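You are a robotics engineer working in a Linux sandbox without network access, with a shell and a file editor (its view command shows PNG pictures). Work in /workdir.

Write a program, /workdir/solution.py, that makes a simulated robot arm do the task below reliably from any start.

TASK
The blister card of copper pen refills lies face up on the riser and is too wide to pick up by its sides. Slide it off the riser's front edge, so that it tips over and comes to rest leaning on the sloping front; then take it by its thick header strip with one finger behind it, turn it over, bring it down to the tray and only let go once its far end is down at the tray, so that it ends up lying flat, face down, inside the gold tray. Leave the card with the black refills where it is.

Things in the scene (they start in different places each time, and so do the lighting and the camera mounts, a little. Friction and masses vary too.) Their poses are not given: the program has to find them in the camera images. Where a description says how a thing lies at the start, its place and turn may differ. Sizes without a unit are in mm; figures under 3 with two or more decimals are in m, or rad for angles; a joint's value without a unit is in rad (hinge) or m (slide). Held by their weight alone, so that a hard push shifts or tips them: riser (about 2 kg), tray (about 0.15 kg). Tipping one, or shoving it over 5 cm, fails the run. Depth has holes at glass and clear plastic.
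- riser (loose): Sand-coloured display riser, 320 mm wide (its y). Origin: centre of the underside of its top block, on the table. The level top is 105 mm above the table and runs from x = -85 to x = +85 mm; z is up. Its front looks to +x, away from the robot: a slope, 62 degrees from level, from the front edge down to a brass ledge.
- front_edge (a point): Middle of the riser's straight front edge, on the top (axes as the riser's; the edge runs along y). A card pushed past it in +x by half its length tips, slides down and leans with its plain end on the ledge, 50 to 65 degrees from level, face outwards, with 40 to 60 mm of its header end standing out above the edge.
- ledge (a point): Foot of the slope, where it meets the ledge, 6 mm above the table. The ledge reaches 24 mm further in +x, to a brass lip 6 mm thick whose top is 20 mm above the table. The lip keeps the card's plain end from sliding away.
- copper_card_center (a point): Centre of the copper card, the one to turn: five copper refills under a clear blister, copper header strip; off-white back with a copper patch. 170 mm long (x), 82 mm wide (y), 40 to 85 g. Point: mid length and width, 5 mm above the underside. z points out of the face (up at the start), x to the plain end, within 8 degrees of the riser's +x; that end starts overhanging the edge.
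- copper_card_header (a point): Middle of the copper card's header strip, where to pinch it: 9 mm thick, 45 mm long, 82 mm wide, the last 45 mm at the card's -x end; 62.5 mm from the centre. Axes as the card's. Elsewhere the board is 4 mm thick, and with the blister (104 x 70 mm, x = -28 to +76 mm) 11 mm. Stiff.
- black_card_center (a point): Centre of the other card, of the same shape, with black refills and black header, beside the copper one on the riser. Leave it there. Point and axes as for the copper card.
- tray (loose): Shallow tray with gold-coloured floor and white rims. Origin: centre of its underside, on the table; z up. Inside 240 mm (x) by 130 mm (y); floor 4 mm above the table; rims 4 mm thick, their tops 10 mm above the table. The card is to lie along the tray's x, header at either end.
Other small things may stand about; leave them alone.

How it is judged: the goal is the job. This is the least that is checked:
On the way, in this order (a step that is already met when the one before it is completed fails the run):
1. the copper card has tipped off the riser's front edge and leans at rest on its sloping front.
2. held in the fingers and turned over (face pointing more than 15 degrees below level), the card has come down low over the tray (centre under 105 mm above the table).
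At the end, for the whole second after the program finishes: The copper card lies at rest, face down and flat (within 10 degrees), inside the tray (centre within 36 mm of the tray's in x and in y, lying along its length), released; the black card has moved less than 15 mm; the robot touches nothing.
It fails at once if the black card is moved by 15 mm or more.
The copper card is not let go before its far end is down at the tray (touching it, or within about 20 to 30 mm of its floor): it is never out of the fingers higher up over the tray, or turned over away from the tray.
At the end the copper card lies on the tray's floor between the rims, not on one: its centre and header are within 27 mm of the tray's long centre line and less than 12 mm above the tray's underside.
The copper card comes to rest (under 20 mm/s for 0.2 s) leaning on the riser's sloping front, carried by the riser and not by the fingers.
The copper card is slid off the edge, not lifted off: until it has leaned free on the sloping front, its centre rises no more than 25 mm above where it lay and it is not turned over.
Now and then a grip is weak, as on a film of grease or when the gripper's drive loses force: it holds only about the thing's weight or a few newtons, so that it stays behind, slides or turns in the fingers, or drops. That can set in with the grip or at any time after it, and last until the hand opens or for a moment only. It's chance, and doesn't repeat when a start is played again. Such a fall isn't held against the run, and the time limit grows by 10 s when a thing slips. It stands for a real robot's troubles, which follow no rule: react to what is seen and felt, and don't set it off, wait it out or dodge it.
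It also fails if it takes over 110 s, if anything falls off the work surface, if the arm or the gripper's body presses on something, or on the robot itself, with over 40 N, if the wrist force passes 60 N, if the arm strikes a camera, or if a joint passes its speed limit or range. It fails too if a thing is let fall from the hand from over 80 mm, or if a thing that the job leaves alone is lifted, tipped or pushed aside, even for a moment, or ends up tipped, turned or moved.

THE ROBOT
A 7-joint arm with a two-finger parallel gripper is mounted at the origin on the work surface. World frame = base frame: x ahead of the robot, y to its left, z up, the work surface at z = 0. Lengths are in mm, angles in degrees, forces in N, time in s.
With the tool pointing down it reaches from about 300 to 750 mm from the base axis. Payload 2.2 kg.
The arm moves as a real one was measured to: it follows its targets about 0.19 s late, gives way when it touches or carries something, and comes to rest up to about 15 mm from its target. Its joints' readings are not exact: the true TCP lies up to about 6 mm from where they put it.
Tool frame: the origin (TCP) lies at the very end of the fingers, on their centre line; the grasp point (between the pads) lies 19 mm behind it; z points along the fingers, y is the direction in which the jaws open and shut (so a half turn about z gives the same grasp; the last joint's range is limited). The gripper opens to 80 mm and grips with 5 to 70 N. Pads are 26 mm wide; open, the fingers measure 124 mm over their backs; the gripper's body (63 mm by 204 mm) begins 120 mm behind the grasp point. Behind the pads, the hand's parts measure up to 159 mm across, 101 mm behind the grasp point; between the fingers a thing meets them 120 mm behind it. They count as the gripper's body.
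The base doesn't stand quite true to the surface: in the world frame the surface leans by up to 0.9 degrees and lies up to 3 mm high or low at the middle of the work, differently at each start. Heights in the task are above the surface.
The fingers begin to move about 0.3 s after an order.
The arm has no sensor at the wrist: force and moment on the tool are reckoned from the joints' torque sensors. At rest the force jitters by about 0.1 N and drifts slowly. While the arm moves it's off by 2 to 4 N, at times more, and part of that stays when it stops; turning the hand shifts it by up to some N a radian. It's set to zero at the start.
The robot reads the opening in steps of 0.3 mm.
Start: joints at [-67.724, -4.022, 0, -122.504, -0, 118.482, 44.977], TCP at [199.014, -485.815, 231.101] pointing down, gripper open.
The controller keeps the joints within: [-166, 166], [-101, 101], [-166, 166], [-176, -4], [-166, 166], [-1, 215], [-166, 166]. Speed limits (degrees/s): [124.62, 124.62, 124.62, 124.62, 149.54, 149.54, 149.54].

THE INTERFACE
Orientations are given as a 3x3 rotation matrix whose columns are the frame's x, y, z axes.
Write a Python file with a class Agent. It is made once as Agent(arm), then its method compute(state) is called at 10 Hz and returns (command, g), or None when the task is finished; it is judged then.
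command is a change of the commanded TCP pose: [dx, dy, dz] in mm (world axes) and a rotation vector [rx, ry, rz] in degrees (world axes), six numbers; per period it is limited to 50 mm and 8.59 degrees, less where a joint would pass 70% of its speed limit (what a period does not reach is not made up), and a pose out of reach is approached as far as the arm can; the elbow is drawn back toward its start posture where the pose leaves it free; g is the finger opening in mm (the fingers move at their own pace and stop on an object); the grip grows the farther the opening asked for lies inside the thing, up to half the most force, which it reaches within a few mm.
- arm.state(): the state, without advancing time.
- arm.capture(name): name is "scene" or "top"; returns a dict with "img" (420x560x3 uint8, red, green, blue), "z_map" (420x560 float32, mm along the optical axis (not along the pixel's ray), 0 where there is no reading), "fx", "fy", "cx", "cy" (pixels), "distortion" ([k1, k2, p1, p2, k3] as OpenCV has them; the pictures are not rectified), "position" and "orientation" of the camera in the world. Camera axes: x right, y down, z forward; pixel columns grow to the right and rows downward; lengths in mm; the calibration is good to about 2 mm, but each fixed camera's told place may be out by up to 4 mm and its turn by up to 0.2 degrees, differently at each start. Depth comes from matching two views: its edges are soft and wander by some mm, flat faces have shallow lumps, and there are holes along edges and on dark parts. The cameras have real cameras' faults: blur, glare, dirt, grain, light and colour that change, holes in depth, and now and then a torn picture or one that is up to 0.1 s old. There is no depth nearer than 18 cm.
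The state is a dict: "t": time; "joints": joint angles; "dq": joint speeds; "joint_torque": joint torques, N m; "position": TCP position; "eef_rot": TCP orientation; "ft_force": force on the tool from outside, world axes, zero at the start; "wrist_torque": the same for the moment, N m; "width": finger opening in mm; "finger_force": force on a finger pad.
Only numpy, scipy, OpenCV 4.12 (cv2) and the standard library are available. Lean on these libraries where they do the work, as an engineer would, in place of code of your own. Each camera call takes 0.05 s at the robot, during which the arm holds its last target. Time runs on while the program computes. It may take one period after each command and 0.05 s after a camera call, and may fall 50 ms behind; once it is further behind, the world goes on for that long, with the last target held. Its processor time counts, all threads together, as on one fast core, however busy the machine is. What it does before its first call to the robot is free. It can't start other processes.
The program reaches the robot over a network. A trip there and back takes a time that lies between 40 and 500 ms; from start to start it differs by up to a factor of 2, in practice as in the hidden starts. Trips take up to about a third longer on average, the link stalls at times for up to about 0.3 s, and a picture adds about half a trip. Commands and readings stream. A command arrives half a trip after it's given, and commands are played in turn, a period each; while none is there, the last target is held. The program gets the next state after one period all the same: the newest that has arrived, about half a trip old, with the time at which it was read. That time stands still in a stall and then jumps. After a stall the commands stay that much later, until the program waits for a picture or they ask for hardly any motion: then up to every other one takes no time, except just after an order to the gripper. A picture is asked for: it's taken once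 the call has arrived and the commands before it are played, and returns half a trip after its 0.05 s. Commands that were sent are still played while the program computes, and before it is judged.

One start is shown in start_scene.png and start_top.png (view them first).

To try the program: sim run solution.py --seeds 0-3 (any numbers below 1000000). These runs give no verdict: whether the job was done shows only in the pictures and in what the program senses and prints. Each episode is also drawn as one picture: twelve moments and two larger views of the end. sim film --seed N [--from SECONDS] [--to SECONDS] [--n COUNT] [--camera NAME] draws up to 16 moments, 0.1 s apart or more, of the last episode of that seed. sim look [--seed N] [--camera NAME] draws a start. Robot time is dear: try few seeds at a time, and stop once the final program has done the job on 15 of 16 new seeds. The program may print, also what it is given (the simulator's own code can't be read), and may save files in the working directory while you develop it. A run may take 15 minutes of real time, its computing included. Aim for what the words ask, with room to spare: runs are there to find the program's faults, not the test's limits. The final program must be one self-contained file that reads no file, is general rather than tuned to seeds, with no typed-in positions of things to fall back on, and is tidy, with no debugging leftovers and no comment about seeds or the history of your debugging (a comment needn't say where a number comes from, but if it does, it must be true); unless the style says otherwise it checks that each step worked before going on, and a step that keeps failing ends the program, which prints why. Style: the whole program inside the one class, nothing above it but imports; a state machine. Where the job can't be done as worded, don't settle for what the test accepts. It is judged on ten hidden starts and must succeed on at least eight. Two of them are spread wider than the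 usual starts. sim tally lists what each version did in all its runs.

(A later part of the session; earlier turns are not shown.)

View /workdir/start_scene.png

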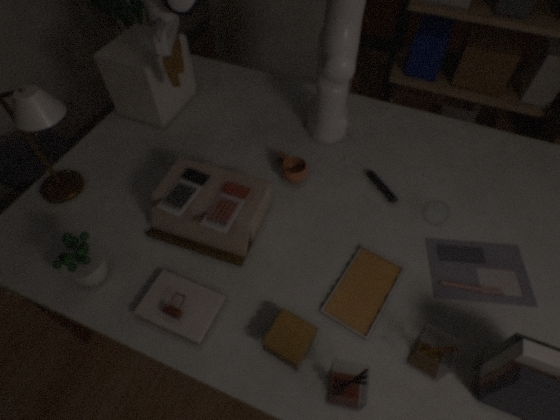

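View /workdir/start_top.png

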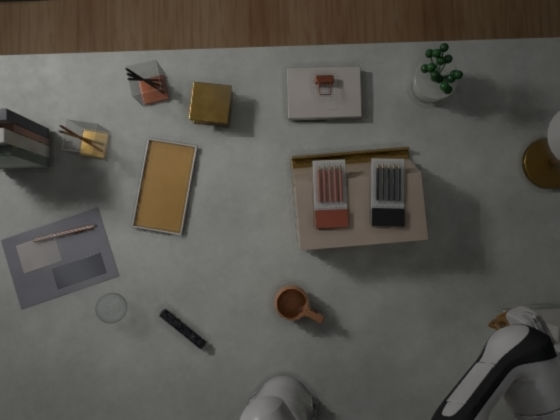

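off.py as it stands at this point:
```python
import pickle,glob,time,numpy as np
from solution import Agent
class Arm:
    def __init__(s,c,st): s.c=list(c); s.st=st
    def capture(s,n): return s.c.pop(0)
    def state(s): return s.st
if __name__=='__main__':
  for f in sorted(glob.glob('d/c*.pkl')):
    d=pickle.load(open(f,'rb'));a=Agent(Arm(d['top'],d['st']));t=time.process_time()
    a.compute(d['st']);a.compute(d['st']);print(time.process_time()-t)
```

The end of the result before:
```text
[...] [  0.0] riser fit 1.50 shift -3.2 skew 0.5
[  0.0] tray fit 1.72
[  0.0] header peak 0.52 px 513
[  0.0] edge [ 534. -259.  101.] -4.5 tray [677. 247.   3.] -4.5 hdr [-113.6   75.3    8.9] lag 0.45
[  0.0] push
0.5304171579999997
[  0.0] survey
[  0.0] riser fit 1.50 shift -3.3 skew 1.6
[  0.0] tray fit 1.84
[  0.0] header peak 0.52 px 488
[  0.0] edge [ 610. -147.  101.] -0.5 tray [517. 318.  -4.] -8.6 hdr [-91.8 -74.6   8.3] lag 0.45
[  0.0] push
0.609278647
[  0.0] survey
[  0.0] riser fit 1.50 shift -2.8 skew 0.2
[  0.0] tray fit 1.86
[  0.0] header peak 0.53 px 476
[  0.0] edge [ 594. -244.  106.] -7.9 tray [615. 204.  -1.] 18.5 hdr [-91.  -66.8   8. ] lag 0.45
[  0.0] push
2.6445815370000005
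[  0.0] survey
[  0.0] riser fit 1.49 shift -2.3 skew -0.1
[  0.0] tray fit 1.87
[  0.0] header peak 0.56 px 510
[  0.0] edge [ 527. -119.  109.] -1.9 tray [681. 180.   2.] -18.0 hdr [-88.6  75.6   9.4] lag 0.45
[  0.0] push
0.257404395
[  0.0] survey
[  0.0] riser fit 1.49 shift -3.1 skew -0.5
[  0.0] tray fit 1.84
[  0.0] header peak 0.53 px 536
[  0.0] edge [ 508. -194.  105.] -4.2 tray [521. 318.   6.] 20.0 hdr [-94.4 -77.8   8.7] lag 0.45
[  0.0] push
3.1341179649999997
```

```bash
cd /workdir; cat solution.py hook.py > dev.py; sim run dev.py --seeds 0-1
```

```text
seed 0: ran (49.8 s, 1.04 s of it while the program computed)
  peaks (forces smoothed over 0.04 s; joint_speed as a share of its limit): {'wrist_N': 8.72, 'joint_speed': 0.6}
  printed:
    [  0.0] survey
    [  1.8] riser fit 1.48 shift -3.5 skew 0.1
    [  1.8] tray fit 1.83
    [  1.8] header peak 0.49 px 523
    [  1.8] edge [ 561. -181.  104.] -8.3 tray [388. 339.   5.] 14.4 hdr [-100.3  -70.6    8.6] lag 0.71
    [  1.8] push
    [  5.7]   settle [ 0.9 -2.3  0.1] [-0.6 -0.6  0.6] q [ -39.   -5.    9. -141.    2.  135.   22.]
    [  8.8] z_error 5.0
    [ 14.8] inspect
    [ 18.3] header peak 0.43 px 256
    [ 18.3] hdr [-10.5 -63.2  29. ]
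    [ 18.3] grasp
    [ 20.9]   settle [ 9.6 -1.6  1.6] [-0.6 -1.3 -0.6] q [ -39.    2.   -1. -136.   61.  133.   50.]
    [ 22.0]   settle [-0.1 -0.8 -0.3] [-0. -0.  0.] q [ -39.    2.    0. -135.   64.  134.   48.]
    [ 25.8] blocked False depth 27.0 [27.   4.7  0.1]
    [ 27.2] width 7.2 force 35.0
    [ 27.2] carry
    [ 33.9] lay
    [ 35.0] held fit 1.49 level 0.5
    [ 35.0] in hand [ 0.5 -0.6  4. ] [-0.   0.  -0.1]
    [ 36.9]   settle [-3.6 13.8  2.7] [ 1.  -0.3  1. ] q [  51.    1.   13. -146.  -73.  124.   73.]
    [ 41.2] touched True foot [90.  -2.5  6.5]
    [ 41.2] release
    [ 46.9] verify
    [ 48.2] done: the card lies face down in the tray
    /workdir/d/r_561_181.pkl
seed 1: ran (53.5 s, 0.81 s of it while the program computed)
  peaks (forces smoothed over 0.04 s; joint_speed as a share of its limit): {'wrist_N': 5.61, 'joint_speed': 0.46}
  printed:
    [  0.0] survey
    [  1.3] riser fit 1.51 shift -5.5 skew -0.4
    [  1.3] tray fit 1.85
    [  1.3] header peak 0.61 px 507
    [  1.3] edge [ 576. -211.  102.] 7.8 tray [633. 248.  -2.] -14.4 hdr [-100.   -76.9    8.8] lag 0.60
    [  1.3] push
    [  5.3]   settle [-1.1 -4.3  0.8] [-1.1 -0.2  1. ] q [ -42.    6.    8. -126.   -0.  131.    4.]
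    [  6.3]   settle [-2.4  0.9  0.4] [-0.2  0.   0.1] q [ -40.    6.    5. -126.   -1.  132.    3.]
    [  7.2]   settle [-1.1  0.8  2. ] [-0.1 -0.1 -0. ] q [ -39.    6.    4. -127.   -1.  132.    3.]
    [  9.9] z_error 5.3
    [ 15.8] inspect
    [ 19.1] header peak 0.55 px 253
    [ 19.1] hdr [-10.8 -86.   30. ]
    [ 19.1] grasp
    [ 22.5]   settle [ 5.7 -0.9  4.7] [ 1.4 -0.4 -2.2] q [ -53.   20.    9. -111.   45.  119.   46.]
    [ 23.5]   settle [2.3 0.6 1.7] [ 0.6 -0.1 -0.8] q [ -54.   20.   10. -111.   46.  119.   47.]
    [ 24.4]   settle [-0.1 -0.  -0. ] [ 0. -0. -0.] q [ -55.   20.   11. -111.   46.  119.   48.]
    [ 28.1] blocked False depth 26.5 [26.5  4.7  1.5]
    [ 29.4] width 6.9 force 35.0
    [ 29.4] carry
    [ 36.4] lay
    [ 37.4] held fit 1.31 level -4.4
    [ 37.4] in hand [-11.  -10.7   8.9] [-0.  -0.   0.7]
    [ 39.9]   settle [-12.6   8.9  -6.9] [0.5 0.7 1.3] q [  49.   29.  -14. -107.  -59.  124.   59.]
    [ 44.0] touched True foot [87.  -1.3  9.6]
    [ 44.0] release
    [ 50.7] verify
    [ 51.9] done: the card lies face down in the tray
    /workdir/d/r_576_211.pkl
seed 0 drawn, picture: /workdir/pics/film_11_0.png
seed 1 drawn, picture: /workdir/pics/film_11_1.png
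2 run
```

View /workdir/pics/film_11_0.png

```bash
cd /workdir; cat > v4.py <<'E'
import pickle,cv2,numpy as np,sys
np.set_printoptions(precision=1,suppress=True,linewidth=200)
rows=[]
for f in sys.argv[1:]:
    d=pickle.load(open(f,'rb'));r=[]
    for n,st,c in d['caps'][3::2][:6]:
        p=d['edge'][0] if st['position'][1]<60 else d['tray'][0]
        q=(p-c['position'])@c['orientation'];u,v=int(q[0]/q[2]*c['fx']+c['cx']),int(q[1]/q[2]*c['fy']+c['cy'])
        im=cv2.resize(c['img'][v-70:v+70,u-70:u+70,::-1],None,fx=4,fy=4,interpolation=cv2.INTER_CUBIC)
        r.append(np.clip(im*(130/np.median(c['img'])),0,255).astype('uint8'))
    rows.append(np.hstack(r))
w=max(r.shape[1] for r in rows)
cv2.imwrite('pics/f.png',np.vstack([np.pad(r,((0,0),(0,w-r.shape[1]),(0,0))) for r in rows]))
E
cat > lg.py <<'E'
import pickle,numpy as np,sys
np.set_printoptions(precision=1,suppress=True,linewidth=200)
d=pickle.load(open(sys.argv[1],'rb'));o,R=d['edge']
a=list(map(float,sys.argv[2:]))
for st,aim,sent,g in d['log'][::2]:
    if any(x<=st['t']<=y for x,y in zip(a[::2],a[1::2])):
        L=lambda p:R.inv().apply(p-o)
        print('%.2f'%st['t'],L(aim),L(sent),L(st['position']),R.inv().apply(st['ft_force']),'%.1f %.1f'%(st['width'],st['finger_force']))
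E
python3 v4.py d/r_561_181.pkl d/r_576_211.pkl; python3 lg.py d/r_561_181.pkl 5.5 15 22 28.5 38 44
```

View /workdir/pics/f.png

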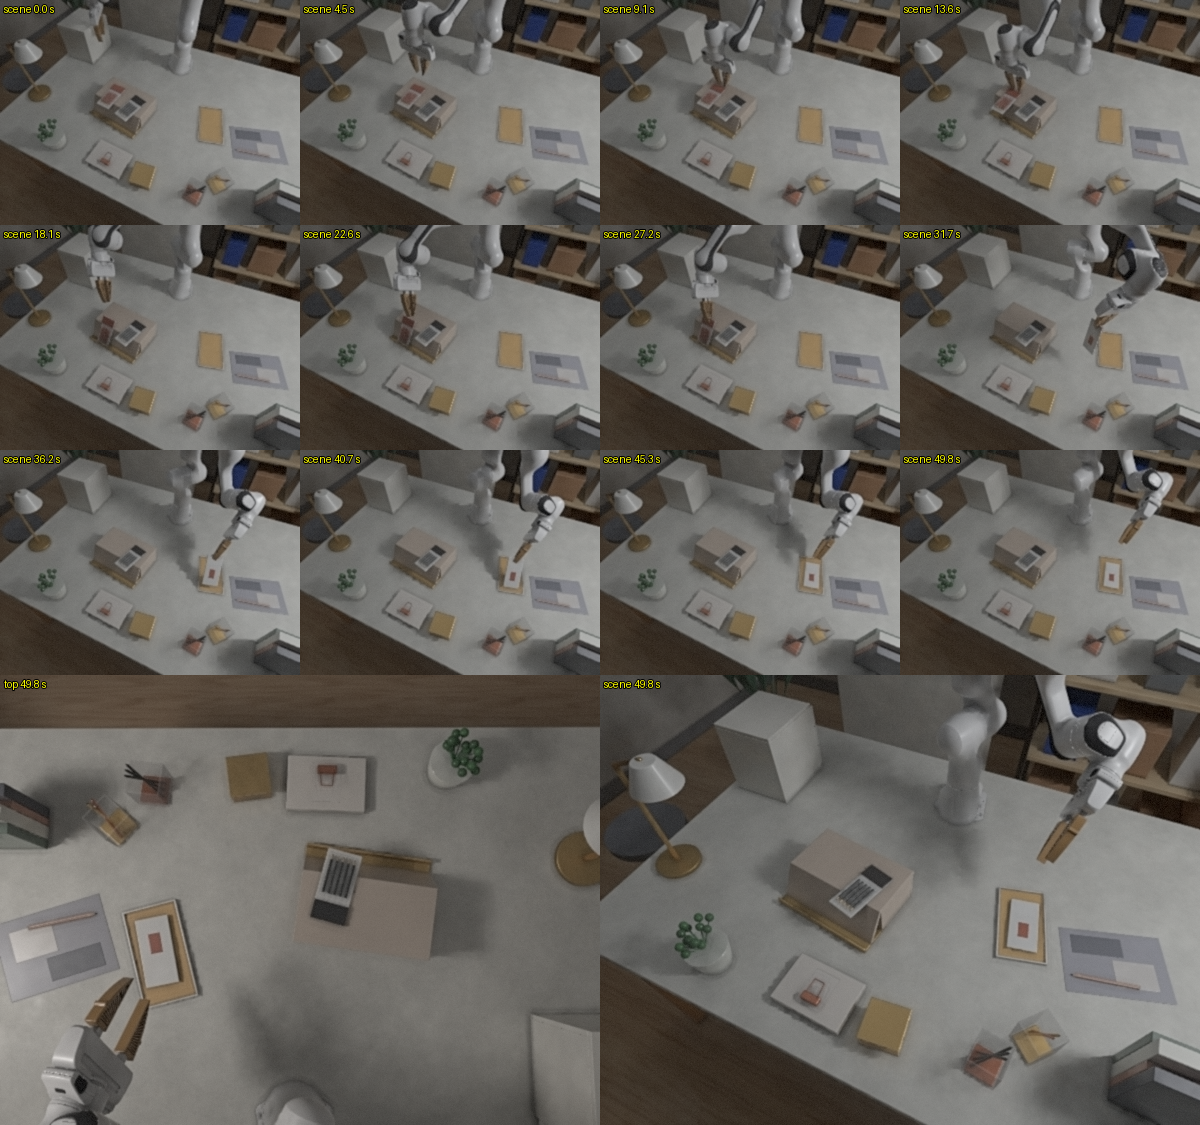

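```text
5.55 [-148.8  -70.6   20. ] [-148.8  -70.6   20. ] [-150.1  -68.5   19.8] [-9.  -4.1 -0.5] 39.9 0.0
5.74 [-148.8  -70.7   18.2] [-148.6  -71.    18.2] [-150.   -68.4   19.9] [-8.8 -4.2 -0.7] 39.9 0.0
5.95 [-148.8  -70.7   16.5] [-148.4  -71.4   16.5] [-149.9  -68.2   19.9] [-8.8 -4.2 -0.9] 39.9 0.0
6.15 [-148.8  -70.7   14.7] [-148.3  -71.9   14.7] [-149.8  -68.1   20. ] [-8.8 -4.  -1.1] 39.9 0.0
6.31 [-148.8  -70.7   12.9] [-148.1  -72.3   12.9] [-149.6  -68.2   20.1] [-8.9 -3.9 -1.2] 39.9 0.0
6.54 [-148.8  -70.7   11.2] [-148.1  -72.7   11.2] [-149.1  -68.5   19.3] [-8.7 -3.7 -0.8] 39.9 0.0
6.75 [-148.8  -70.8    9.4] [-148.   -73.1    9.4] [-148.8  -68.7   17.4] [-8.7 -2.8 -0.5] 39.9 0.0
6.95 [-148.8  -70.8    7.6] [-148.1  -73.4    7.7] [-148.6  -69.    15.5] [-9.4 -2.7 -0.3] 39.9 0.0
7.15 [-148.8  -70.8    5.9] [-148.1  -73.7    5.9] [-148.4  -69.2   13.7] [-9.6 -2.6 -0.4] 39.9 0.0
7.34 [-148.8  -70.8    4.1] [-148.2  -73.9    4.1] [-148.3  -69.4   12. ] [-8.9 -2.8 -0.9] 39.9 0.0
7.54 [-148.8  -70.8    2.3] [-148.3  -74.1    2.4] [-148.2  -69.6   10.2] [-8.  -2.3 -0.8] 39.9 0.0
7.75 [-148.8  -70.8    0.6] [-148.4  -74.3    0.6] [-148.2  -69.8    8.4] [-7.5 -1.9 -1.3] 39.9 0.0
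7.92 [-148.8  -70.9   -1.2] [-148.5  -74.5   -1.2] [-148.2  -69.9    6.8] [-7.  -1.8 -1.2] 39.9 0.0
8.13 [-148.8  -70.9   -3. ] [-148.6  -74.7   -2.9] [-148.1  -70.     5.4] [-7.4 -1.2  1. ] 39.9 1.0
8.34 [-148.8  -70.9   -4.7] [-148.7  -74.8   -4.7] [-148.1  -70.1    5.3] [-7.9 -1.2  2.1] 39.9 1.2
8.54 [-148.8  -70.9   -6.5] [-148.9  -74.9   -6.5] [-148.1  -70.1    5.1] [-8.1 -0.9  3.3] 39.9 1.9
8.75 [-148.8  -70.9   -6.3] [-148.9  -74.9   -6.2] [-148.   -70.1    5. ] [-8.7 -0.7  4.6] 39.9 2.6
8.93 [-148.8  -70.8   -0.7] [-148.9  -74.8   -0.6] [-148.   -70.1    4.8] [-9.2 -0.5  5.9] 39.9 3.2
9.14 [-148.8  -70.7    6.1] [-148.9  -74.7    6.1] [-148.   -70.2    4.7] [-9.8 -0.3  7.5] 39.9 4.0
9.34 [-148.8  -70.6    9.5] [-148.9  -74.6    9.5] [-147.9  -70.2    4.7] [-9.8 -0.3  7.7] 39.9 4.1
9.53 [-148.8  -70.6    9.5] [-148.9  -74.6    9.5] [-147.9  -70.2    4.8] [-9.4 -0.6  5.7] 39.9 3.2
9.72 [-148.8  -70.6    9.5] [-148.9  -74.6    9.5] [-147.7  -70.3    5.2] [-9.3 -1.3  2.7] 39.9 1.7
9.94 [-148.8  -70.6    9.5] [-148.9  -74.6    9.5] [-147.6  -70.3    5.4] [-8.1 -1.9  1.4] 39.9 1.0
10.15 [-148.4  -70.6    9.5] [-148.5  -74.7    9.8] [-147.6  -70.3    5.4] [-8.2 -1.9  1.4] 39.9 1.0
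10.35 [-146.3  -70.6    9.4] [-146.3  -74.7   10.5] [-147.6  -70.3    5.4] [-8.2 -2.   1.4] 39.9 1.0
10.54 [-142.4  -70.6    9.4] [-142.5  -74.8   11.1] [-147.6  -70.3    5.4] [-8.2 -1.9  1.5] 39.9 0.9
10.74 [-138.1  -70.6    9.3] [-138.2  -74.8   11.7] [-147.6  -70.3    5.4] [-8.2 -2.1  1.5] 39.9 0.9
10.94 [-133.9  -70.6    9.3] [-133.9  -74.9   12.3] [-147.4  -70.3    5.6] [-7.8 -2.5  0.1] 39.9 0.4
11.15 [-129.6  -70.6    9.2] [-129.6  -75.    12.7] [-144.7  -70.1    7.3] [-8.2 -3.3 -2. ] 39.9 0.0
11.33 [-125.3  -70.6    9.1] [-125.4  -75.1   12.7] [-141.2  -69.9    9.8] [-9.5 -3.8 -2.8] 39.9 0.0
11.53 [-121.   -70.6    9.1] [-121.1  -75.2   12.3] [-137.3  -70.1   11.6] [-9.5 -3.1 -2.6] 39.9 0.0
11.72 [-116.8  -70.6    9. ] [-116.8  -75.3   11.9] [-133.4  -70.2   11.7] [-9.  -2.9 -1.9] 39.9 0.1
11.94 [-112.5  -70.6    9. ] [-112.5  -75.3   11.4] [-128.5  -70.5   11.6] [-8.  -2.6 -2. ] 39.9 0.2
12.12 [-108.2  -70.6    8.9] [-108.3  -75.3   11. ] [-124.4  -70.8   11.4] [-7.9 -3.2 -1.9] 39.9 0.2
12.33 [-103.9  -70.6    8.9] [-104.   -75.2   10.6] [-119.8  -71.2   11. ] [-9.1 -2.2 -1.3] 39.9 0.2
12.54 [-99.7 -70.6   8.8] [-99.7 -75.1  10.2] [-115.4  -71.4   10.5] [-8.6 -2.5 -1.3] 39.9 0.2
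12.72 [-95.4 -70.6   8.7] [-95.5 -74.9  10. ] [-111.5  -71.5   10.1] [-8.6 -2.2 -1.2] 39.9 0.2
12.94 [-91.1 -70.6   8.7] [-91.2 -74.8   9.8] [-106.9  -71.4    9.6] [-8.1 -2.8 -0.8] 39.9 0.2
13.13 [-86.8 -70.6   8.6] [-86.9 -74.7   9.6] [-102.9  -71.2    9.3] [-7.9 -2.8 -0.1] 39.9 0.2
13.34 [-82.6 -70.6   8.6] [-82.6 -74.6   9.5] [-98.4 -71.    9.1] [-9.2 -3.8 -0.4] 39.9 0.2
13.54 [-78.3 -70.6   8.5] [-78.4 -74.6   9.4] [-94.1 -70.8   8.9] [-10.2  -2.8  -0.3] 39.9 0.2
13.75 [-75.3 -70.6   8.5] [-75.4 -74.6   9.4] [-89.7 -70.5   8.7] [-8.9 -3.8 -0.8] 39.9 0.2
13.93 [-74.  -70.6   8.5] [-74.1 -74.6   9.4] [-86.  -70.4   8.6] [-9.7 -3.4 -0.2] 39.9 0.2
14.13 [-74.  -70.6   8.5] [-74.1 -74.6   9.4] [-81.6 -70.3   8.5] [-10.2  -2.7  -0.4] 39.9 0.2
14.33 [-74.  -70.6   8.5] [-74.1 -74.6   9.4] [-77.8 -70.3   8.3] [-10.   -3.1  -0.4] 39.9 0.0
14.55 [-74.  -70.6   8.5] [-74.1 -74.6   9.4] [-75.3 -70.4   7.9] [-9.9 -3.7 -0.2] 39.9 0.0
14.72 [-74.  -70.6   8.5] [-74.1 -74.6   9.4] [-74.9 -70.6   7.7] [-9.8 -3.6 -0.6] 39.9 0.0
14.94 [-77.4 -70.6  19.4] [-77.4 -74.6  20.3] [-74.8 -70.7   7.7] [-9.6 -3.7 -0.6] 39.9 0.0
22.05 [-32.  -58.1  56.7] [-22.4 -62.4  59.2] [-33.7 -57.3  59.4] [1.2 0.4 3.3] 32.1 0.0
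22.15 [-30.3 -58.1  54.3] [-20.7 -62.6  56.8] [-33.7 -57.3  59.4] [1.1 0.4 3.1] 32.1 0.0
22.46 [-28.5 -58.1  51.9] [-19.  -62.8  54.4] [-33.5 -57.1  59.4] [1.2 0.6 3.3] 32.1 0.0
22.67 [-26.8 -58.1  49.5] [-17.4 -63.   51.9] [-32.8 -57.   58.5] [ 1.3 -0.1  3.2] 32.1 0.0
22.87 [-25.1 -58.1  47.1] [-15.7 -63.1  49.5] [-31.6 -57.   56.6] [1.6 1.  3.6] 32.1 0.0
23.06 [-23.3 -58.1  44.7] [-13.9 -63.3  47.1] [-30.  -57.   54.2] [ 1.5 -0.8  4.3] 32.1 0.0
23.27 [-21.6 -58.1  42.3] [-12.2 -63.5  44.7] [-28.1 -57.1  51.5] [ 0.8 -0.2  4. ] 32.1 0.0
23.43 [-19.8 -58.1  39.9] [-10.5 -63.7  42.2] [-26.8 -57.2  49.6] [ 0.8 -0.2  4.4] 32.1 0.0
23.68 [-18.1 -58.1  37.5] [ -8.8 -63.9  39.8] [-24.6 -57.2  46.7] [ 0.6 -1.5  4.6] 32.1 0.0
23.83 [-16.3 -58.1  35.1] [ -7.  -64.   37.4] [-23.2 -57.2  44.8] [ 1.  -1.5  4.1] 32.1 0.0
24.05 [-14.6 -58.1  32.7] [ -5.3 -64.2  35. ] [-21.2 -57.2  42.2] [ 1.2 -1.3  2.9] 32.1 0.0
24.06 [-12.9 -58.1  30.3] [ -3.6 -64.3  32.6] [-21.1 -57.3  42.1] [ 1.1 -1.5  2.9] 32.1 0.0
24.48 [-11.1 -58.1  27.9] [ -1.9 -64.4  30.2] [-17.6 -57.6  37.1] [ 1.3 -2.3  4.2] 32.1 0.0
24.65 [ -9.4 -58.1  25.5] [ -0.2 -64.5  27.7] [-16.3 -57.8  35.3] [ 0.7 -1.3  4.8] 32.1 0.0
24.85 [ -8.5 -58.1  24.3] [  0.7 -64.5  26.5] [-14.7 -57.9  33.3] [ 0.1 -1.3  4.6] 32.1 0.0
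25.07 [ -8.5 -58.1  24.3] [  0.6 -64.5  26.5] [-12.9 -58.   30.7] [ 0.3 -1.4  4.4] 32.1 0.0
25.25 [ -8.5 -58.1  24.3] [  0.6 -64.5  26.5] [-11.4 -58.1  28.5] [ 0.2 -1.7  3.9] 32.1 0.0
25.48 [ -8.5 -58.1  24.3] [  0.6 -64.5  26.5] [ -9.5 -58.2  25.8] [ 0.5 -1.2  4.2] 32.1 0.0
25.66 [ -8.5 -58.1  24.3] [  0.6 -64.5  26.5] [ -8.7 -58.3  24.5] [ 0.6 -1.3  4.8] 32.1 0.0
25.86 [ -8.5 -58.1  24.3] [  0.6 -64.5  26.5] [ -8.4 -58.6  24.5] [ 0.2 -1.2  5.2] 32.1 0.0
26.06 [ -8.5 -58.1  24.3] [  0.6 -64.5  26.5] [ -8.3 -58.6  24.6] [ 0.4 -1.5  5.6] 32.1 0.0
26.27 [ -8.5 -58.1  24.3] [  0.6 -64.5  26.5] [ -8.2 -58.6  24.6] [ 0.4 -1.6  5.2] 32.1 0.0
26.48 [ -8.5 -58.1  24.3] [  0.6 -64.5  26.5] [ -8.1 -58.6  24.7] [ 0.2 -1.8  5.2] 32.1 0.0
26.68 [ -8.5 -58.1  24.3] [  0.6 -64.5  26.5] [ -8.1 -58.6  24.8] [ 0.2 -1.8  5. ] 23.4 0.0
26.88 [ -8.5 -58.1  24.3] [  0.6 -64.5  26.5] [ -8.1 -58.8  24.8] [-2.1 -1.5  7.3] 7.2 35.0
26.92 [ -8.5 -58.1  24.3] [  0.6 -64.5  26.5] [ -8.1 -58.9  24.8] [-1.9 -1.5  6.7] 7.2 35.0
27.26 [-14.4 -58.1  34.4] [ -5.3 -64.5  36.6] [ -8.  -58.9  24.9] [-1.2 -1.3  5.6] 7.2 35.0
27.44 [-28.2 -58.1  58. ] [-19.1 -64.4  60.2] [ -8.  -58.9  25. ] [-1.1 -1.4  5.4] 7.2 35.0
27.66 [-21.  -58.1  94.2] [-11.9 -64.5  96.4] [ -8.  -58.9  25. ] [-1.  -1.4  5.3] 7.2 35.0
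27.86 [ -7.4 -58.1 130.9] [  1.7 -64.5 133.1] [ -8.1 -59.1  25. ] [-0.7 -1.2  4.9] 7.2 35.0
28.07 [  6.3 -58.2 167.6] [ 15.4 -64.6 169.8] [ -7.8 -62.4  28.4] [ 0.3 -0.8  2.4] 7.2 35.0
28.23 [ -3.6 -24.1 168.4] [  5.5 -30.5 170.6] [ -9.3 -66.9  44.4] [ 0.3 -2.1  0.7] 6.9 35.0
28.42 [-13.5  10.1 169. ] [ -4.4   3.7 171.2] [ -9.9 -65.6  78.8] [ 0.8 -0.9  2.4] 6.9 35.0
28.42 [-23.5  44.4 169.6] [-14.4  38.  171.7] [ -9.9 -65.6  78.8] [ 0.8 -0.9  2.4] 6.9 35.0
38.09 [-259.4  477.7   18.2] [-255.8  484.5   22.9] [-258.8  476.    19.6] [ -2.8 -16.1  -2.1] 6.9 35.0
38.29 [-259.4  477.7   16.2] [-255.9  484.8   20.9] [-258.9  476.1   19.6] [ -2.5 -16.2  -2.1] 6.9 35.0
38.48 [-259.4  477.7   14.2] [-256.   485.1   18.9] [-258.9  476.1   19.6] [ -2.4 -16.2  -2.2] 6.9 35.0
38.69 [-259.4  477.7   12.2] [-256.1  485.3   16.9] [-258.9  476.1   19.7] [ -2.4 -16.2  -2.3] 6.9 35.0
38.87 [-259.4  477.7   10.2] [-256.1  485.6   14.9] [-259.  476.   19.] [ -2.3 -16.3  -2.1] 6.9 35.0
39.07 [-259.3  477.6    8.2] [-256.2  485.9   12.9] [-259.2  475.7   17.2] [ -2.6 -15.3  -1.7] 6.9 35.0
39.27 [-259.3  477.6    6.2] [-256.2  486.3   10.8] [-259.2  475.7   15.2] [ -2.8 -15.   -1.5] 6.9 35.0
39.48 [-259.3  477.6    4.2] [-256.2  486.6    8.8] [-259.2  475.8   13.3] [ -2.8 -14.8  -1.4] 6.9 35.0
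39.69 [-259.3  477.6    2.2] [-256.2  486.8    6.8] [-259.2  476.    11.4] [ -3.  -14.3  -0.8] 6.9 35.0
39.89 [-259.3  477.5    0.2] [-256.3  487.1    4.8] [-259.1  476.2    9.6] [ -2.9 -13.8  -0.6] 6.9 35.0
40.05 [-259.3  477.5   -1.8] [-256.3  487.3    2.8] [-259.   476.4    8.2] [ -2.8 -13.7  -1.3] 6.9 35.0
40.27 [-259.3  477.5   -3.8] [-256.4  487.4    0.8] [-259.   476.5    6.3] [ -2.9 -14.4  -1.3] 6.9 35.0
40.48 [-259.3  477.5   -5.8] [-256.4  487.6   -1.2] [-258.9  476.6    4.4] [ -3.1 -13.8  -0.9] 6.9 35.0
40.69 [-259.3  477.5   -7.8] [-256.5  487.7   -3.2] [-258.8  476.7    2.6] [ -3.1 -13.1  -0.4] 6.9 35.0
40.86 [-259.3  477.4   -9.8] [-256.6  487.8   -5.2] [-258.8  476.7    1.1] [ -3.7 -12.7  -0.7] 6.9 35.0
41.08 [-259.3  477.4   -9.8] [-256.7  487.9   -5.2] [-258.6  477.1   -0.4] [ -4.3 -13.2   0.3] 6.9 35.0
41.27 [-259.3  477.4   -9.8] [-256.7  487.9   -5.2] [-258.4  477.4   -1. ] [ -4.  -13.3   0.3] 6.9 35.0
41.49 [-259.3  477.4   -9.8] [-256.7  487.9   -5.2] [-258.2  477.8   -1.9] [ -4.  -13.5   0.6] 7.2 35.0
41.67 [-259.3  477.4   -9.8] [-256.7  487.9   -5.2] [-258.2  477.9   -2. ] [ -4.  -13.4   0.4] 7.2 35.0
41.88 [-259.3  477.4   -9.8] [-256.7  487.9   -5.2] [-258.1  477.9   -2.1] [ -3.5 -12.8  -0.7] 10.1 0.2
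42.09 [-259.3  477.4   -9.8] [-256.7  487.9   -5.2] [-258.3  477.4   -3.6] [ -3.1 -13.2  -1.6] 29.5 0.1
42.27 [-259.3  477.4   -9.8] [-256.7  487.9   -5.2] [-258.2  477.6   -4. ] [ -3.1 -13.4  -1.5] 47.7 0.1
42.48 [-259.3  477.4   -9.8] [-256.7  487.9   -5.2] [-258.1  477.7   -3.9] [ -2.9 -13.6  -1.6] 68.5 0.1
42.69 [-259.3  477.4   -9.8] [-256.7  487.9   -5.2] [-258.1  477.8   -3.9] [ -3.  -13.5  -1.5] 79.8 0.1
42.88 [-259.3  477.4   -9.8] [-256.7  487.9   -5.2] [-258.1  477.8   -3.8] [ -3.  -13.5  -1.4] 80.1 0.1
43.08 [-261.7  476.5   -9.8] [-259.   486.9   -5.2] [-258.   477.8   -3.8] [ -3.1 -13.7  -1.5] 80.1 0.1
43.25 [-267.1  474.2   -9.8] [-264.5  484.6   -5.2] [-258.   477.9   -3.8] [ -3.  -13.6  -1.4] 80.1 0.1
43.48 [-274.9  470.9   -9.8] [-272.3  481.4   -5.2] [-258.   477.9   -3.7] [ -3.  -13.5  -1.4] 80.1 0.1
43.68 [-282.7  467.7   -9.8] [-280.1  478.1   -5.2] [-259.1  478.8   -3.7] [ -3.3 -13.7  -1.4] 80.1 0.1
43.88 [-290.6  464.4   -9.8] [-287.9  474.9   -5.2] [-262.   481.3   -3.8] [ -2.4 -14.3  -2.2] 80.1 0.1
```

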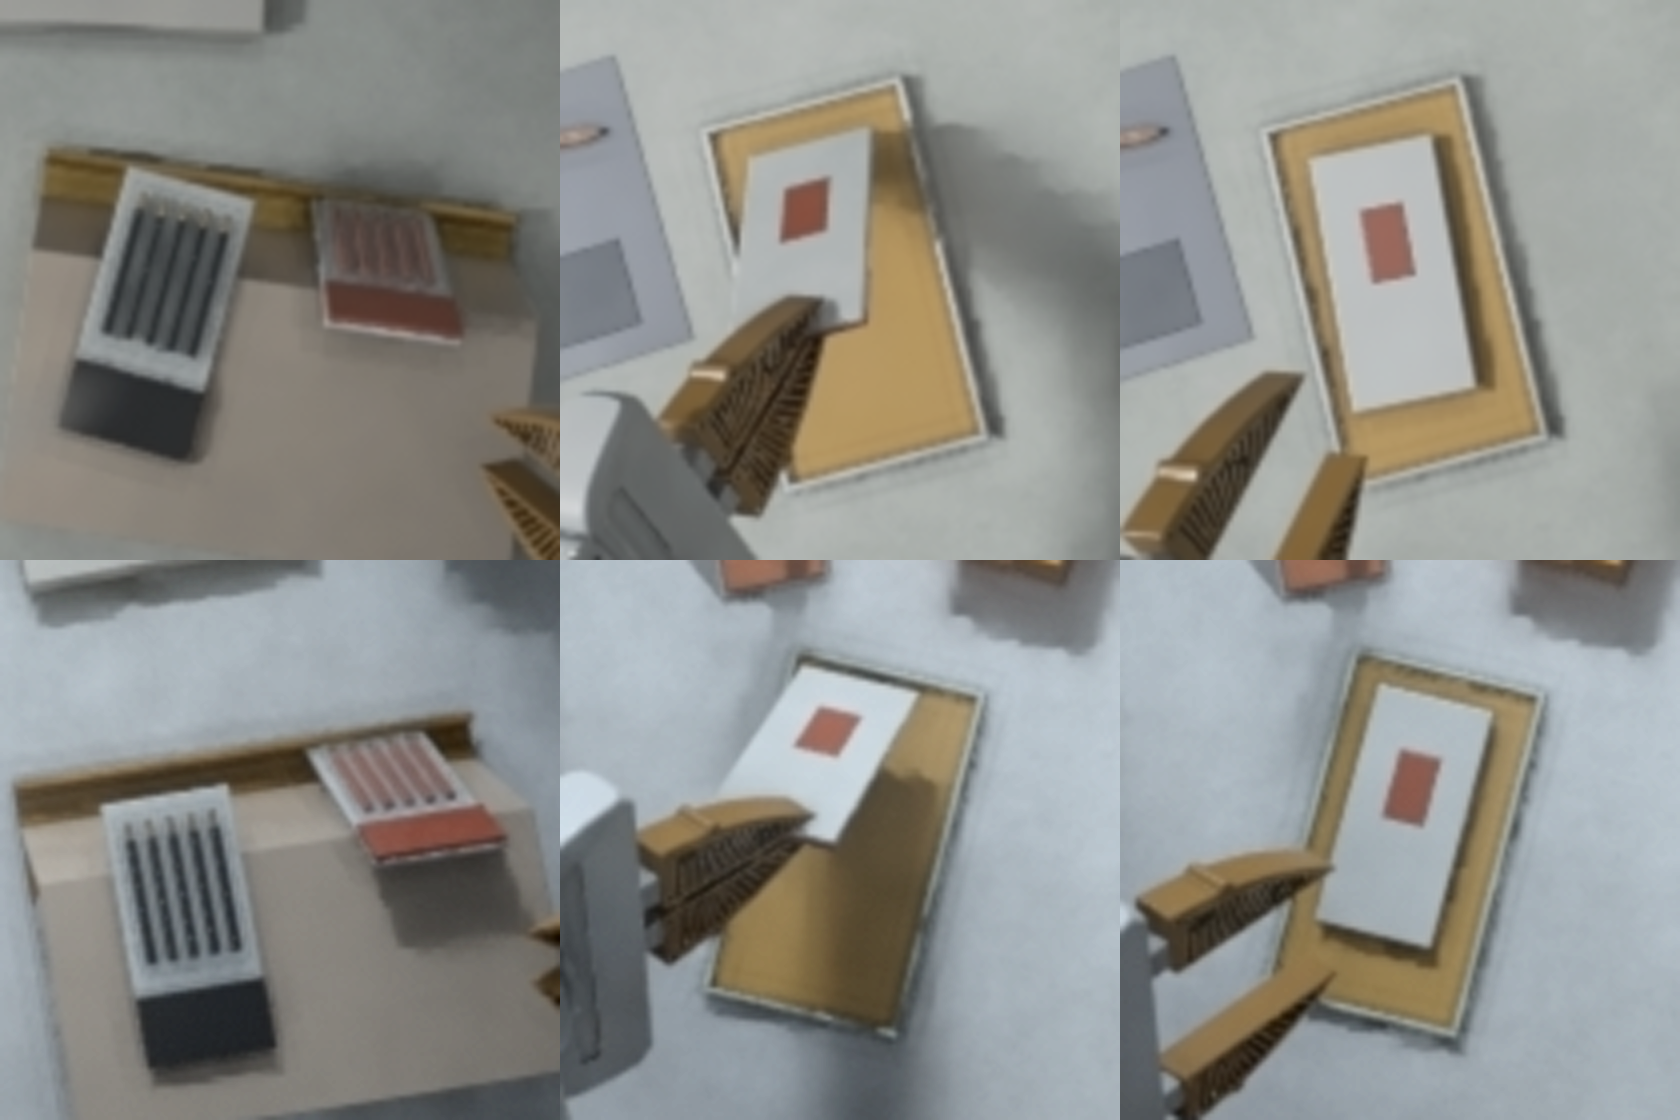

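```bash
cd /workdir; cat > t1.py <<'E'
import pickle,sys,numpy as np
from off import *
np.set_printoptions(precision=2,suppress=True,linewidth=200)
for f in sys.argv[1:]:
    d=pickle.load(open(f,'rb'));C=d['caps']
    a=Agent(Arm([c[2] for c in C[3:5]],C[4][1]));a.state=C[4][1];a.table,a.edge,a.tray=d['table'],d['edge'],d['tray']
    v=a.look(2);h=a.find_header(v);print(h)
    xs=np.arange(40,100,3.);ys=np.linspace(-30,30,13)+h[1]
    P=np.stack(np.broadcast_arrays(xs[:,None],ys,-97.),-1)
    print(xs);print(a.sample(v,v['yellow'],a.edge[0]+P@a.edge[1].as_matrix().T).mean(1))
    P[...,1]-=np.sign(h[1])*75
    print(a.sample(v,v['yellow'],a.edge[0]+P@a.edge[1].as_matrix().T).mean(1))
    Q=a.local(a.edge,v['points'][v['valid']]);Q=Q[abs(Q[:,1]-h[1])<30]
    print([(x,np.median(Q[abs(Q[:,0]-x)<2,2]).round(1)) for x in range(-36,20,4)])
E
python3 t1.py d/r_561_181.pkl d/r_576_211.pkl 2>&1 | sed 's/np.float64//g'
```

```text
numpy/_core/fromnumeric.py:3860: RuntimeWarning: Mean of empty slice.
  return _methods._mean(a, axis=axis, dtype=dtype,
numpy/_core/_methods.py:144: RuntimeWarning: invalid value encountered in scalar divide
  ret = ret.dtype.type(ret / rcount)
[ 18.3] header peak 0.43 px 256
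[-10.53 -63.19  28.99]
[40. 43. 46. 49. 52. 55. 58. 61. 64. 67. 70. 73. 76. 79. 82. 85. 88. 91. 94. 97.]
[0.04 0.04 0.04 0.04 0.04 0.04 0.05 0.05 0.06 0.06 0.06 0.08 0.12 0.18 0.2  0.15 0.08 0.03 0.01 0.01]
[0.09 0.1  0.12 0.16 0.21 0.24 0.25 0.27 0.28 0.28 0.3  0.42 0.54 0.44 0.31 0.23 0.13 0.04 0.01 0.01]
[(-36, (0.4)), (-32, (1.3)), (-28, (12.3)), (-24, (36.2)), (-20, (39.2)), (-16, (36.0)), (-12, (31.4)), (-8, (26.0)), (-4, (20.3)), (0, (15.9)), (4, (11.2)), (8, (8.7)), (12, (nan)), (16, (nan))]
[ 19.1] header peak 0.55 px 253
[-10.77 -85.96  30.02]
[40. 43. 46. 49. 52. 55. 58. 61. 64. 67. 70. 73. 76. 79. 82. 85. 88. 91. 94. 97.]
[0.06 0.07 0.06 0.06 0.06 0.07 0.07 0.07 0.07 0.06 0.07 0.09 0.13 0.19 0.18 0.12 0.07 0.04 0.02 0.02]
[0.1  0.11 0.11 0.13 0.19 0.28 0.35 0.42 0.45 0.44 0.45 0.52 0.53 0.39 0.26 0.16 0.09 0.04 0.03 0.02]
[(-36, (-0.5)), (-32, (0.0)), (-28, (3.6)), (-24, (28.3)), (-20, (39.9)), (-16, (37.9)), (-12, (33.2)), (-8, (26.4)), (-4, (21.1)), (0, (16.7)), (4, (11.7)), (8, (5.8)), (12, (nan)), (16, (nan))]
```

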